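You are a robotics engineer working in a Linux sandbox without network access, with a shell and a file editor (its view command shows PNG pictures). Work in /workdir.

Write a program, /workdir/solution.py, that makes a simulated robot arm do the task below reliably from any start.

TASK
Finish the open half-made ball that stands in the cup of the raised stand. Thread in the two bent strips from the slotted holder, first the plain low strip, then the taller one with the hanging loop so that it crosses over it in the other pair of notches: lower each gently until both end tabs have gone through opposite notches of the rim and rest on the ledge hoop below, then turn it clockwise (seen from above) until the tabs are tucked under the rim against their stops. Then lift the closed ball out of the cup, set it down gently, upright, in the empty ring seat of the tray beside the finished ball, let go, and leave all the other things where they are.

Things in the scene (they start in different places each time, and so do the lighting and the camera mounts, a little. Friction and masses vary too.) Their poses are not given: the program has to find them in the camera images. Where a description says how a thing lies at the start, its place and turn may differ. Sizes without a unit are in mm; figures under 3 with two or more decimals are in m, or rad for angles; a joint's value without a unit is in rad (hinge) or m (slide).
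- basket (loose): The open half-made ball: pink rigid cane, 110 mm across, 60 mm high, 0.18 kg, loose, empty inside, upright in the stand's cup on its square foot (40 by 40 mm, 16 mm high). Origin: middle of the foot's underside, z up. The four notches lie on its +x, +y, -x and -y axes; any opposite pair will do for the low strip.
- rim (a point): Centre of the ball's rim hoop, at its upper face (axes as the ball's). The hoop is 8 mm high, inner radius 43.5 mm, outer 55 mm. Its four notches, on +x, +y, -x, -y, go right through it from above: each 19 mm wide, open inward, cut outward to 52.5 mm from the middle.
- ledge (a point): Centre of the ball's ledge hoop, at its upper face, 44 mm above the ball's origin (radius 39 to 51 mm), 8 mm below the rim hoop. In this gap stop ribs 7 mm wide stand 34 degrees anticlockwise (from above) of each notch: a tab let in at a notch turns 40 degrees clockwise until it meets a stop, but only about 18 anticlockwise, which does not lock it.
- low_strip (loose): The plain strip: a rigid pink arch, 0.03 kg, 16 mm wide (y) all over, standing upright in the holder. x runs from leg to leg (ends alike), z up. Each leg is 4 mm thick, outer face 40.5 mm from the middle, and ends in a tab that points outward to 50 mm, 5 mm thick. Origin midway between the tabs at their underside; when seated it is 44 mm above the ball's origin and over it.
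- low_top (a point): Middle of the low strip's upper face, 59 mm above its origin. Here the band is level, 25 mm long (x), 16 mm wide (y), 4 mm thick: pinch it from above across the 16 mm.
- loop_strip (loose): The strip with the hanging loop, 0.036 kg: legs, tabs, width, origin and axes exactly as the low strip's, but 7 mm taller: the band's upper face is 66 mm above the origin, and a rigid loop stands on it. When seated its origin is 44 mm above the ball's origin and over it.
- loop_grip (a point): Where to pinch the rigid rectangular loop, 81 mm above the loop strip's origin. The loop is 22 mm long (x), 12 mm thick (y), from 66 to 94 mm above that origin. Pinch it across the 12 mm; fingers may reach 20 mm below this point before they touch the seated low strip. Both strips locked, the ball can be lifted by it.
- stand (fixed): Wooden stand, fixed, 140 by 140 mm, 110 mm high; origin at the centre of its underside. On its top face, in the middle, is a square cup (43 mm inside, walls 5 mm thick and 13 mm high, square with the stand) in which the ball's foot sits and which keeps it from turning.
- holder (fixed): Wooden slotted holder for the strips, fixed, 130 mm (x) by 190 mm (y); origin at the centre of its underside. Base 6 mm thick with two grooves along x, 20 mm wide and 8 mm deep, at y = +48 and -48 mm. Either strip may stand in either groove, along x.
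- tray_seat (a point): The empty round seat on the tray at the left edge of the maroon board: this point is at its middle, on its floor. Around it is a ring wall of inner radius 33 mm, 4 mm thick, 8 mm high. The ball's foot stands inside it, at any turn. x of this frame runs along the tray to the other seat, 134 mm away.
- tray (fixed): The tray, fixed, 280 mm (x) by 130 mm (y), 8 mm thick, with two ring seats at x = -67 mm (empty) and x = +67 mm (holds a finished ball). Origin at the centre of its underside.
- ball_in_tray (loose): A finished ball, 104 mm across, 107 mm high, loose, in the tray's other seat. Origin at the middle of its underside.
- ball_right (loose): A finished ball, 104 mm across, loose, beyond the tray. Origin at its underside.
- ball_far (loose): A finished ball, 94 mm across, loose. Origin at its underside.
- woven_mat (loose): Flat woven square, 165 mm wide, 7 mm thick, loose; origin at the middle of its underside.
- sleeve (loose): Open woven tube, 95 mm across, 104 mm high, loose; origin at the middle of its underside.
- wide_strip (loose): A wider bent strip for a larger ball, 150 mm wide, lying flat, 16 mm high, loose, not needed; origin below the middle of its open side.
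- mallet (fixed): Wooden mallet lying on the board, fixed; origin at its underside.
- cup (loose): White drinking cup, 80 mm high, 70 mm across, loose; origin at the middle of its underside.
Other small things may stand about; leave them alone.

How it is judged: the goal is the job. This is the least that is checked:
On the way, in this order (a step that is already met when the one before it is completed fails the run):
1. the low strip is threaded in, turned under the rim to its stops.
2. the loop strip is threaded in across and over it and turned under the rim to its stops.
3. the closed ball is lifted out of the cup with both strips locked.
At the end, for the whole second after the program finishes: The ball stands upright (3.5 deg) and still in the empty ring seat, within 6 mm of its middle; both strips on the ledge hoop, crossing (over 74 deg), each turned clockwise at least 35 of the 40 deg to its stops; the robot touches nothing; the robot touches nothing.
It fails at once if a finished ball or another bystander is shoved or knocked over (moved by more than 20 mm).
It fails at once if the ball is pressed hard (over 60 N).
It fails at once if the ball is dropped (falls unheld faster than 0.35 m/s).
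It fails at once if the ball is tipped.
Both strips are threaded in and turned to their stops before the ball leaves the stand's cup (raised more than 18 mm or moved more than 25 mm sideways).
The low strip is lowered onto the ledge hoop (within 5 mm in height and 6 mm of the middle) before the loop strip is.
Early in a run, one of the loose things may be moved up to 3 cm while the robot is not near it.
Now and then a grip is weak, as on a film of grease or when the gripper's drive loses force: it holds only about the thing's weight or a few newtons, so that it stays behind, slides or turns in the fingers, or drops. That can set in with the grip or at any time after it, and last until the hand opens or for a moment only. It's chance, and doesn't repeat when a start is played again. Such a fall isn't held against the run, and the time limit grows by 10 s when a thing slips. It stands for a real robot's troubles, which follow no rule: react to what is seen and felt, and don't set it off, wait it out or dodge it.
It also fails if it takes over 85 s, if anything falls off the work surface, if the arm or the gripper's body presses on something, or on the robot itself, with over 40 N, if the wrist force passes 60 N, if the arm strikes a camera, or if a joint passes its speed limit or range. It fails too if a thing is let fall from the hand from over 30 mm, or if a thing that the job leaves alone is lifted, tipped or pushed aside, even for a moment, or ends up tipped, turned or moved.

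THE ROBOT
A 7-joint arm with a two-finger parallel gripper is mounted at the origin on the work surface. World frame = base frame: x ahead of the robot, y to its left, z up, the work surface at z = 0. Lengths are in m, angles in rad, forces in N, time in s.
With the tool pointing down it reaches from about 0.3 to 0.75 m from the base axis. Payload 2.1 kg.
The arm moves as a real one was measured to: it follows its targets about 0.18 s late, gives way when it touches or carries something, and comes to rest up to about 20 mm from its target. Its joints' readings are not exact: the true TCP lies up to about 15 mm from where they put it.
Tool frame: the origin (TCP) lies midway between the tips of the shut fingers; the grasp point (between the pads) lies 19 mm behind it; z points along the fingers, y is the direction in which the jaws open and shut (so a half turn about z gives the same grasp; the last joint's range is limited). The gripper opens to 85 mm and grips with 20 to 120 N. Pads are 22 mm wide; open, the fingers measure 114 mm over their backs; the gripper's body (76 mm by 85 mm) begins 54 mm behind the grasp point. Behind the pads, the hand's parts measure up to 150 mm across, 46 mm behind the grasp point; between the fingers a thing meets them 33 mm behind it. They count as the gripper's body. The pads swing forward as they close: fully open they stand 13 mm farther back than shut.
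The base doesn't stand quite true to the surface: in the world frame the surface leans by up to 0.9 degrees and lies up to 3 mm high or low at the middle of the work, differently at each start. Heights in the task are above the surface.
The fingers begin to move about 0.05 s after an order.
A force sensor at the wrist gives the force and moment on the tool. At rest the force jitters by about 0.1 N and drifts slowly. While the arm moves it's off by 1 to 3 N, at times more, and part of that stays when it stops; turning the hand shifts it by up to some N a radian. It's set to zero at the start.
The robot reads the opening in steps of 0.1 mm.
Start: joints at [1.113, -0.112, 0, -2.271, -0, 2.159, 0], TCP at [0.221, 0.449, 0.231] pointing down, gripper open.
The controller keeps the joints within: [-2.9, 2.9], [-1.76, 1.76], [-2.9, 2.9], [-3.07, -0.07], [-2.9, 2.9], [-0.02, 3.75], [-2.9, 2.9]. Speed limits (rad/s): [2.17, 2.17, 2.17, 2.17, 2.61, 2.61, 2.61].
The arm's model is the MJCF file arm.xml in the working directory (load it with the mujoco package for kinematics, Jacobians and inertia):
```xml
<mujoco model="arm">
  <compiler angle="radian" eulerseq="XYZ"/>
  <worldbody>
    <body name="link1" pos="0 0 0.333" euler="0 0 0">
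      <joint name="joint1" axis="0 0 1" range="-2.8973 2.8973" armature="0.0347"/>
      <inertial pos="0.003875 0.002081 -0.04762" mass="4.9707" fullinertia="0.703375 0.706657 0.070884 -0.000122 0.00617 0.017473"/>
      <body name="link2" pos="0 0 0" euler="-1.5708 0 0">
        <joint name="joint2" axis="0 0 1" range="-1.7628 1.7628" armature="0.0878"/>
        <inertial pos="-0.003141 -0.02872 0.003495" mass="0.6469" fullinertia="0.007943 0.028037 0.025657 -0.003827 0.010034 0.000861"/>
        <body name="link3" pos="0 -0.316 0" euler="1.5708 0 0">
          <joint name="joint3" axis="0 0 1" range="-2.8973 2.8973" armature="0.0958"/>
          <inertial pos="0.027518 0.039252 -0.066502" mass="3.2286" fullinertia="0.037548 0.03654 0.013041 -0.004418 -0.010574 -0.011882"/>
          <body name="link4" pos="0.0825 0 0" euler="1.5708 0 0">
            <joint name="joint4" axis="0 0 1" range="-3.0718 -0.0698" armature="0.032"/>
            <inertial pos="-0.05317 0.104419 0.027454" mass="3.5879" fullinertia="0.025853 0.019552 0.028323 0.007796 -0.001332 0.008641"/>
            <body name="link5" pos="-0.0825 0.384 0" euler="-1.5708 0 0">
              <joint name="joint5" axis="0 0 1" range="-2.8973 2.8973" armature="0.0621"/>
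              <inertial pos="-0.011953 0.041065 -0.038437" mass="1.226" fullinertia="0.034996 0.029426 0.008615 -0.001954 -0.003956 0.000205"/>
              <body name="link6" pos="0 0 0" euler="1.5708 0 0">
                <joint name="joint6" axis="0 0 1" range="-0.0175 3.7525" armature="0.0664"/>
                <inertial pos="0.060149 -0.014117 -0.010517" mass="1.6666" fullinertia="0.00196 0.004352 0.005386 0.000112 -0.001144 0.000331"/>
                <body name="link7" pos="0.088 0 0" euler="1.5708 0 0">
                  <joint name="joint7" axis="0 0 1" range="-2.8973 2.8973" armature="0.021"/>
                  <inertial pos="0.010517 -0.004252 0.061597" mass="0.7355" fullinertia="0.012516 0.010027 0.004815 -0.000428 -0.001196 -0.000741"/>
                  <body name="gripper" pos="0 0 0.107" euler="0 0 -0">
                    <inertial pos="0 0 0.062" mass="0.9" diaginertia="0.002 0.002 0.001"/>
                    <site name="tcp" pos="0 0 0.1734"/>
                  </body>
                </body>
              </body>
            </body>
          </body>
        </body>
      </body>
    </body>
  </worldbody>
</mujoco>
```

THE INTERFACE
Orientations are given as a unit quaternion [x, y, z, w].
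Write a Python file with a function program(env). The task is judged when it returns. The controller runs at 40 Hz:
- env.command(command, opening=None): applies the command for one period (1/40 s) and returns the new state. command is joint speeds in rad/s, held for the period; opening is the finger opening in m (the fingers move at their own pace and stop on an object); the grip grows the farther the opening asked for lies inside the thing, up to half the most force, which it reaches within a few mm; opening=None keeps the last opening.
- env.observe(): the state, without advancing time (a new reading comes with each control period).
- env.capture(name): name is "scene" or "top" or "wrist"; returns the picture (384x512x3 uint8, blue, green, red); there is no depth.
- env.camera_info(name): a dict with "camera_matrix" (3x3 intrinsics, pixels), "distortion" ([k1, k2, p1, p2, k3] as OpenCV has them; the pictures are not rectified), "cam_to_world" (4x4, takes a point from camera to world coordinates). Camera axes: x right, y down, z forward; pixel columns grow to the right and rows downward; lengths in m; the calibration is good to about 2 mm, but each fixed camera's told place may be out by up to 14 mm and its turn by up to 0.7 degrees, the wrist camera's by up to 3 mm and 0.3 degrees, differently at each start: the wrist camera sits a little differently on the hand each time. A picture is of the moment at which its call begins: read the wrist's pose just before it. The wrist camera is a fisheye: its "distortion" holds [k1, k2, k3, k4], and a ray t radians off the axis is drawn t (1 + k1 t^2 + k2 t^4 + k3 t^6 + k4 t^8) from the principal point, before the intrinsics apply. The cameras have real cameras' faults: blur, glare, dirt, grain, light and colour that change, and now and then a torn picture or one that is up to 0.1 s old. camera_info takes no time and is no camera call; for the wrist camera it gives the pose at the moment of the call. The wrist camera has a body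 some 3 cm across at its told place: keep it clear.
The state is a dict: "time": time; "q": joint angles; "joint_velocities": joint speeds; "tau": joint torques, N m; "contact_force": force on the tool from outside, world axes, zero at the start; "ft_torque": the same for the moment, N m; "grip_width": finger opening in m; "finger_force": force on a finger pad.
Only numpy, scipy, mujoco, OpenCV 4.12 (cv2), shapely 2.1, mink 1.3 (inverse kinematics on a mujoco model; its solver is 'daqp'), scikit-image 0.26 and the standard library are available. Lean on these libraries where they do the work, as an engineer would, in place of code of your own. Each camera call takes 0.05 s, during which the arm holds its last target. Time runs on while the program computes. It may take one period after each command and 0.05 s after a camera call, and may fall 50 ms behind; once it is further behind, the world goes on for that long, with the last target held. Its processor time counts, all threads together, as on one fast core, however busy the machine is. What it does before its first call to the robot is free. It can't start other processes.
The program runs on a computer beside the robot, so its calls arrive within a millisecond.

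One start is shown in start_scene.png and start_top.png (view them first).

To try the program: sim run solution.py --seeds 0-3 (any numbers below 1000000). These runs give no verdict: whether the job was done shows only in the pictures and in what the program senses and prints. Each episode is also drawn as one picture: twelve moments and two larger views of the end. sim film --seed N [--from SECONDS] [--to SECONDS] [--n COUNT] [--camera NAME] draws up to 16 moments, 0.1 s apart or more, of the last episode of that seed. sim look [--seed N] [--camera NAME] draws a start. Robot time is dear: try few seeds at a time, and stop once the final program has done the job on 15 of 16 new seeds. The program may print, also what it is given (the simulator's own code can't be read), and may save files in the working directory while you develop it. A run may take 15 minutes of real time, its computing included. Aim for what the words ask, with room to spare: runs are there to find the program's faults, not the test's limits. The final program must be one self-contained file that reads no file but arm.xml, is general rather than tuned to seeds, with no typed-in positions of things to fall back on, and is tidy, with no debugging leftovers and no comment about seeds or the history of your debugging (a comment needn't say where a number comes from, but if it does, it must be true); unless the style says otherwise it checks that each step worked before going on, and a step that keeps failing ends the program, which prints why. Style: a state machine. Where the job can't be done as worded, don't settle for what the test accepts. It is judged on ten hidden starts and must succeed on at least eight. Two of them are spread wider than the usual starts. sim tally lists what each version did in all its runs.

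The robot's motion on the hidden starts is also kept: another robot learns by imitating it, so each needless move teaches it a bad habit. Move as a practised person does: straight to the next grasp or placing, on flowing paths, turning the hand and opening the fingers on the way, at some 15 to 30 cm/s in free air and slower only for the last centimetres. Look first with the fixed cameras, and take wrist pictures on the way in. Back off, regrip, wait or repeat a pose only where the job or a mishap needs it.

```bash
cd /workdir; ls -la; sim --help; nproc; python -c "import cv2,sys;print(cv2.__version__,sys.version)"
```

View /workdir/start_scene.png

View /workdir/start_top.png

```text
total 424
drwxr-xr-x  3 agent agent   4096 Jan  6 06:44 .
drwxr-xr-x 23 root  root    4096 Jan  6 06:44 ..
-rw-r--r--  1 agent agent   2535 Jan  1  1970 arm.xml
drwxr-xr-x  2 agent agent   4096 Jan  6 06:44 pics
-rw-r--r--  1 agent agent 217020 Jan  1  1970 start_scene.png
-rw-r--r--  1 agent agent 197050 Jan  1  1970 start_top.png
usage: sim [-h] {run,look,film,tally} ...

positional arguments:
  {run,look,film,tally}

options:
  -h, --help            show this help message and exit
4
4.12.0 3.13.15 (main, Aug  5 2026, 12:25:43) [GCC 15.3.0]
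```

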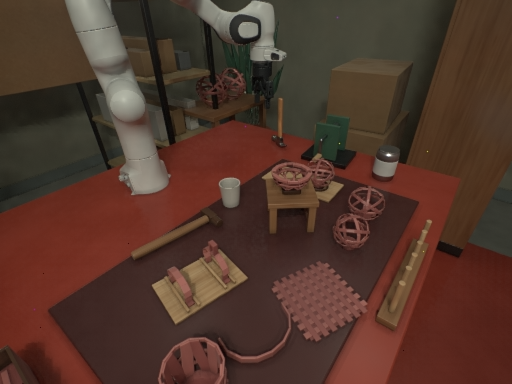

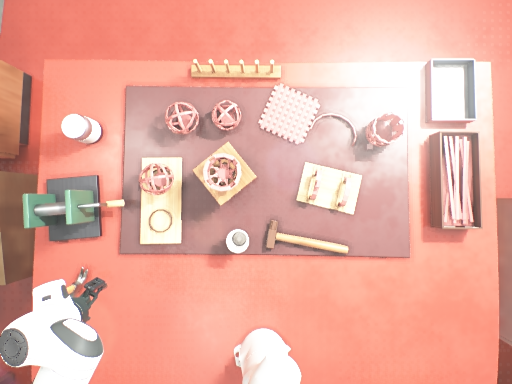

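```bash
cd /workdir; for c in run look film tally; do sim $c --help; done; ls pics; sim tally
```

```bash
cd /workdir; for s in 0 1 2 3; do for c in top scene wrist; do sim look --seed $s --camera $c; done; done; ls pics
```

```text
usage: sim run [-h] [--seeds SEEDS] [--film] program

positional arguments:
  program

options:
  -h, --help     show this help message and exit
  --seeds SEEDS
  --film
usage: sim look [-h] [--seed SEED] [--camera CAMERA]

options:
  -h, --help       show this help message and exit
  --seed SEED
  --camera CAMERA
usage: sim film [-h] [--seed SEED] [--from START] [--to STOP] [--n N]
                [--camera CAMERA]

options:
  -h, --help       show this help message and exit
  --seed SEED
  --from START
  --to STOP
  --n N
  --camera CAMERA
usage: sim tally [-h] [program]

positional arguments:
  program

options:
  -h, --help  show this help message and exit
no runs yet
```

```text
picture: /workdir/pics/look_1.png
picture: /workdir/pics/look_2.png
picture: /workdir/pics/look_3.png
picture: /workdir/pics/look_4.png
picture: /workdir/pics/look_5.png
picture: /workdir/pics/look_6.png
picture: /workdir/pics/look_7.png
picture: /workdir/pics/look_8.png
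picture: /workdir/pics/look_9.png
picture: /workdir/pics/look_10.png
picture: /workdir/pics/look_11.png
picture: /workdir/pics/look_12.png
look_1.png
look_10.png
look_11.png
look_12.png
look_2.png
look_3.png
look_4.png
look_5.png
look_6.png
look_7.png
look_8.png
look_9.png
```

```bash
cd /workdir; python -c "
import cv2,numpy as np
ims=[cv2.imread(f'pics/look_{i}.png') for i in range(1,13)]
print([i.shape for i in ims])
ims=[cv2.resize(i,(512,384)) for i in ims]
cv2.imwrite('m.png',np.vstack([np.hstack(ims[i*3:i*3+3]) for i in range(4)]))"
```

View /workdir/m.png

```text
[(384, 512, 3), (384, 512, 3), (384, 512, 3), (384, 512, 3), (384, 512, 3), (384, 512, 3), (384, 512, 3), (384, 512, 3), (384, 512, 3), (384, 512, 3), (384, 512, 3), (384, 512, 3)]
```

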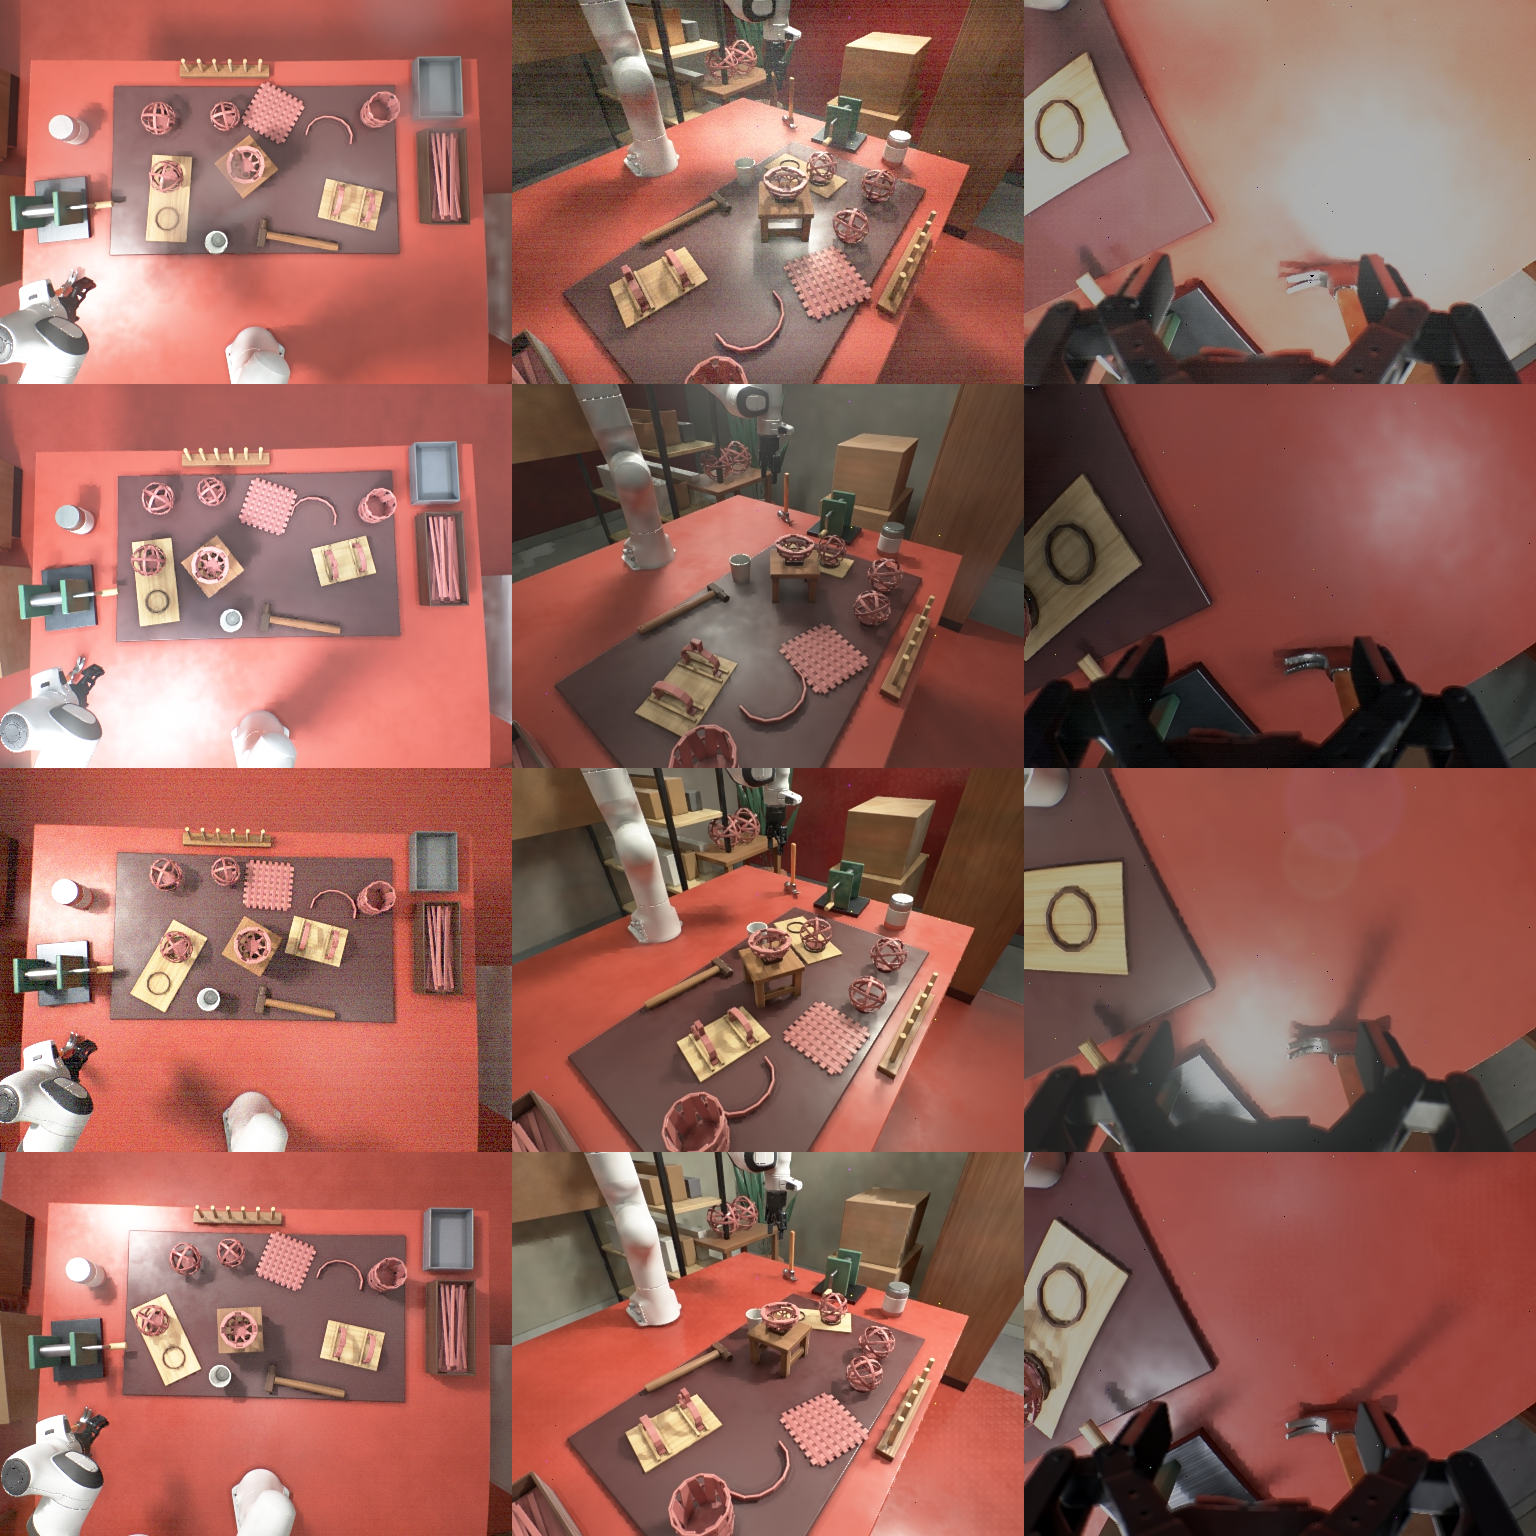

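```bash
mkdir -p /workdir/dev /workdir/data; cd /workdir; cat > dev/probe0.py <<'E'
import numpy as np, pickle, time, os, mujoco
def program(env):
    np.set_printoptions(precision=4,suppress=True)
    d={}
    s=env.observe()
    for n in ['top','scene','wrist']:
        d[n+'_info']=env.camera_info(n); d[n]=[env.capture(n) for _ in range(2)]
    d['s']=s
    k=len([f for f in os.listdir('/workdir/data') if f.startswith('s0_')])
    name=f'/workdir/data/s0_{int(time.time()*1000)%10**9}_{os.getpid()}.pkl'
    pickle.dump(d,open(name,'wb')); print(name)
    m=mujoco.MjModel.from_xml_path('arm.xml');dd=mujoco.MjData(m);dd.qpos[:]=s['q'];mujoco.mj_kinematics(m,dd)
    T=np.eye(4);T[:3,:3]=dd.site_xmat[0].reshape(3,3);T[:3,3]=dd.site_xpos[0]
    print(s);print(T)
    for n in ['top','scene','wrist']: print(n,d[n+'_info'])
    print(np.linalg.inv(T)@np.array(d['wrist_info']['cam_to_world']))
E
time sim run dev/probe0.py --seeds 0-1
```

```text
seed 0: ran (1.6 s)
  peaks (forces smoothed over 0.04 s; joint_speed as a share of its limit): {'wrist_N': 0.04, 'joint_speed': 0.0}
  printed:
    /workdir/data/s0_217974301_1640.pkl
    {'time': 0.0, 'q': array([ 1.113 , -0.1056,  0.    , -2.2702, -0.    ,  2.1591,  0.    ]), 'joint_velocities': array([-0.0011, -0.0002, -0.0008, -0.0003,  0.0003,  0.0011,  0.    ]), 'tau': array([ -0.1101, -27.2499,  -0.2135,  22.7361,   0.5694,   2.5539,
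             0.0054]), 'contact_force': array([0., 0., 0.]), 'ft_torque': array([-0.0036, -0.0023, -0.0054]), 'finger_force': 0.0, 'grip_width': 0.085375}
    [[ 0.442   0.897  -0.0024  0.2208]
     [ 0.897  -0.442  -0.0049  0.4482]
     [-0.0054 -0.     -1.      0.2286]
     [ 0.      0.      0.      1.    ]]
    top {'camera_matrix': array([[379.44,   0.  , 260.86],
           [  0.  , 379.44, 169.58],
           [  0.  ,   0.  ,   1.  ]]), 'distortion': array([ 0.16, -0.22,  0.  ,  0.  ,  0.  ]), 'cam_to_world': array([[-0.013 , -0.9975,  0.0696,  0.4946],
           [-0.9999,  0.0135,  0.0059, -0.0275],
           [-0.0068, -0.0695, -0.9976,  1.2869],
           [ 0.    ,  0.    ,  0.    ,  1.    ]])}
    scene {'camera_matrix': array([[280.2507,   0.    , 260.0973],
           [  0.    , 280.2507, 199.5587],
           [  0.    ,   0.    ,   1.    ]]), 'distortion': array([0., 0., 0., 0., 0.]), 'cam_to_world': array([[ 0.793 ,  0.3847, -0.4725,  0.908 ],
           [ 0.6092, -0.4926,  0.6215, -0.4697],
           [ 0.0063, -0.7806, -0.625 ,  0.5994],
           [ 0.    ,  0.    ,  0.    ,  1.    ]])}
    wrist {'camera_matrix': array([[335.44,   0.  , 255.5 ],
           [  0.  , 335.2 , 191.5 ],
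           [  0.  ,   0.  ,   1.  ]]), 'distortion': array([-0.012,  0.   ,  0.   ,  0.   ]), 'cam_to_world': array([[-0.8969,  0.4226,  0.1304,  0.1804],
           [ 0.4423,  0.8567,  0.2654,  0.3847],
           [ 0.0004,  0.2957, -0.9553,  0.3705],
           [ 0.    ,  0.    ,  0.    ,  1.    ]])}
    [[ 0.0003  0.9537  0.3009 -0.0756]
     [-1.      0.0004 -0.0003 -0.0082]
     [-0.0004 -0.3009  0.9537 -0.1415]
     [ 0.      0.      0.      1.    ]]
seed 1: ran (1.6 s)
  peaks (forces smoothed over 0.04 s; joint_speed as a share of its limit): {'wrist_N': 0.05, 'joint_speed': 0.0}
  printed:
    /workdir/data/s0_217975129_1642.pkl
    {'time': 0.0, 'q': array([ 1.113 , -0.1056,  0.    , -2.2702,  0.    ,  2.1592, -0.    ]), 'joint_velocities': array([-0.0008,  0.0002,  0.0015,  0.0012,  0.001 ,  0.0014,  0.0004]), 'tau': array([ -0.3056, -26.9025,  -0.42  ,  22.8673,   0.5804,   2.586 ,
             0.0062]), 'contact_force': array([0., 0., 0.]), 'ft_torque': array([ 0.0053, -0.0121,  0.0036]), 'finger_force': 0.0, 'grip_width': 0.085375}
    [[ 0.442   0.897  -0.0024  0.2208]
     [ 0.897  -0.442  -0.0049  0.4482]
     [-0.0054 -0.     -1.      0.2286]
     [ 0.      0.      0.      1.    ]]
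    top {'camera_matrix': array([[379.44,   0.  , 260.86],
           [  0.  , 379.44, 169.58],
           [  0.  ,   0.  ,   1.  ]]), 'distortion': array([ 0.16, -0.22,  0.  ,  0.  ,  0.  ]), 'cam_to_world': array([[-0.02  , -0.9975,  0.0679,  0.483 ],
           [-0.9998,  0.0204,  0.0052, -0.0021],
           [-0.0065, -0.0678, -0.9977,  1.3   ],
           [ 0.    ,  0.    ,  0.    ,  1.    ]])}
    scene {'camera_matrix': array([[280.2507,   0.    , 260.0973],
           [  0.    , 280.2507, 199.5587],
           [  0.    ,   0.    ,   1.    ]]), 'distortion': array([0., 0., 0., 0., 0.]), 'cam_to_world': array([[ 0.8039,  0.3459, -0.4839,  0.921 ],
           [ 0.5948, -0.4675,  0.6539, -0.4833],
           [-0.    , -0.8135, -0.5816,  0.5505],
           [ 0.    ,  0.    ,  0.    ,  1.    ]])}
    wrist {'camera_matrix': array([[335.44,   0.  , 255.5 ],
           [  0.  , 335.2 , 191.5 ],
           [  0.  ,   0.  ,   1.  ]]), 'distortion': array([-0.012,  0.   ,  0.   ,  0.   ]), 'cam_to_world': array([[-0.8969,  0.4226,  0.1304,  0.1804],
           [ 0.4423,  0.8567,  0.2654,  0.3847],
           [ 0.0004,  0.2957, -0.9553,  0.3705],
           [ 0.    ,  0.    ,  0.    ,  1.    ]])}
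    [[ 0.0003  0.9537  0.3009 -0.0756]
     [-1.      0.0004 -0.0003 -0.0082]
     [-0.0004 -0.3009  0.9537 -0.1415]
     [ 0.      0.      0.      1.    ]]
2 run

real	0m5.814s
user	0m0.044s
sys	0m0.020s
```

```bash
cd /workdir; cat > dev/common.py <<'E'
import numpy as np, pickle, mujoco, cv2
from scipy.spatial.transform import Rotation as Rot
m=mujoco.MjModel.from_xml_path('/workdir/arm.xml');dd=mujoco.MjData(m)
def fk(q):
    dd.qpos[:]=q;mujoco.mj_kinematics(m,dd)
    T=np.eye(4);T[:3,:3]=dd.site_xmat[0].reshape(3,3);T[:3,3]=dd.site_xpos[0];return T
def down(yaw):
    c,s=np.cos(yaw),np.sin(yaw);return np.array([[c,s,0],[s,-c,0],[0,0,-1.]])
def ik(q,p,yaw):
    q=q.copy()
    for _ in range(30):
        T=fk(q);mujoco.mj_comPos(m,dd);J=np.zeros((6,7));mujoco.mj_jacSite(m,dd,J[:3],J[3:],0)
        e=np.r_[p-T[:3,3],Rot.from_matrix(down(yaw)@T[:3,:3].T).as_rotvec()]
        if np.abs(e).max()<1e-6:break
        J[:,2]=0
        q+=np.linalg.pinv(J)@e
    return q
def back(info,uv,z):
    n=cv2.undistortPoints(np.array([[uv]],float),info['camera_matrix'],info['distortion'])[0,0]
    T=info['cam_to_world'];r=T[:3,:3]@np.r_[n,1];return T[:3,3]+r*(z-T[2,3])/r[2]
E
cat > dev/probe1.py <<E
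$(cat dev/common.py)
def program(env):
    s=env.observe();qt=s['q'].copy();log=[];pics=[]
    ti=env.camera_info('top')
    B=back(ti,(245,163),.17);H=back(ti,(350,204),.01);S=back(ti,(167,218),.01);print(B,H,S)
    def step(q,op=None):
        nonlocal qt,s
        s=env.command((q-qt)*40,op);qt=q.copy();log.append((qt.copy(),s))
    cur=np.r_[fk(qt)[:3,3],1.113]
    def go(p,yaw,T,hold=0.8,op=None):
        nonlocal cur
        g=np.r_[p,yaw];n=int(T*40)
        for i in range(1,n+1):
            u=i/n;x=cur+(g-cur)*(10*u**3-15*u**4+6*u**5);step(ik(qt,x[:3],x[3]),op)
        cur=g
        for i in range(int(hold*40)):step(qt)
    def pic():
        st=env.observe();i=env.camera_info('wrist');pics.append((st,i,env.capture('wrist')))
    pic()
    go([S[0],S[1],.3],.6,1.5);pic()
    go([B[0],B[1],.30],0,1.5);pic()
    go([B[0],B[1],.24],0,1);pic()
    go([B[0],B[1],.24],-.7,1);pic()
    go([B[0],B[1],.24],.7,1.5);pic()
    for d in [(2,0,0),(0,0,0),(0,2,0),(0,0,0),(0,0,2),(0,0,0),(5,0,0),(0,0,0),(0,5,0),(0,0,0)]:
        go(np.r_[B[:2],.24]+np.array(d)*1e-3,.7,.3,.6)
    pic()
    go([H[0],H[1],.25],-.2,2);pic()
    go([H[0],H[1]+.048,.17],-.2,1,op=.05);pic()
    go([H[0],H[1]+.048,.12],-.2,1);pic()
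    go([H[0],H[1]-.048,.12],-.2,1,op=0.016);pic()
    pickle.dump((log,pics),open('/workdir/data/p1.pkl','wb'))
E
sim run dev/probe1.py --seeds 0
python -c "
import pickle,cv2,numpy as np
log,pics=pickle.load(open('data/p1.pkl','rb'))
ims=[p[2] for p in pics]+[pics[0][2]*0]
cv2.imwrite('m.png',np.vstack([np.hstack(ims[i*3:i*3+3]) for i in range(4)]))"; python -c "import matplotlib"
```

View /workdir/m.png

```text
seed 0: ran (29.55 s)
  peaks (forces smoothed over 0.04 s; joint_speed as a share of its limit): {'wrist_N': 4.32, 'joint_speed': 0.65}
  printed:
    [0.59257551 0.02569541 0.17      ] [ 0.46518725 -0.31410666  0.01      ] [0.42700437 0.2931372  0.01      ]
seed 0 drawn, picture: /workdir/pics/film_3_0.png
1 run
Traceback (most recent call last):
  File "<string>", line 1, in <module>
    import matplotlib
ModuleNotFoundError: No module named 'matplotlib'
```

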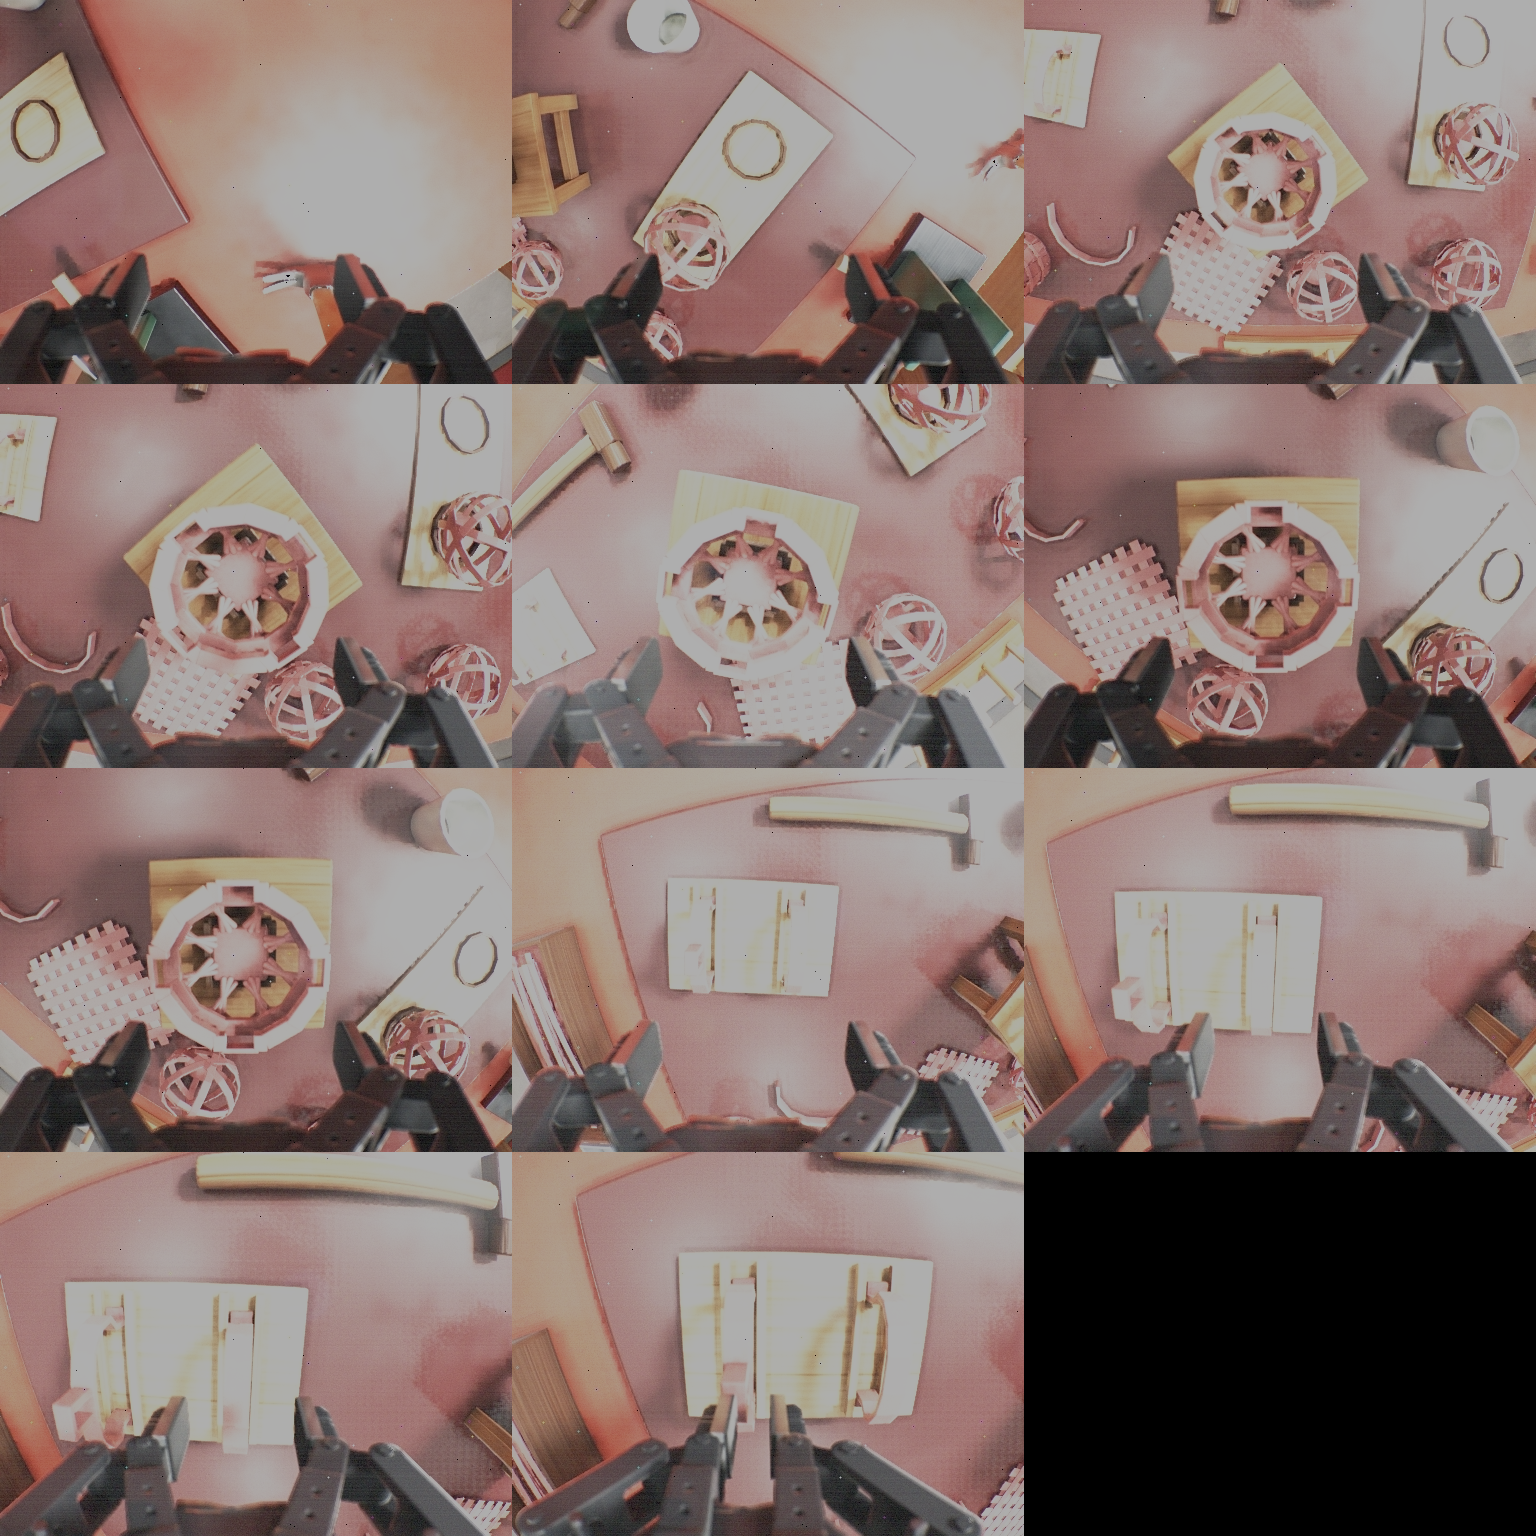

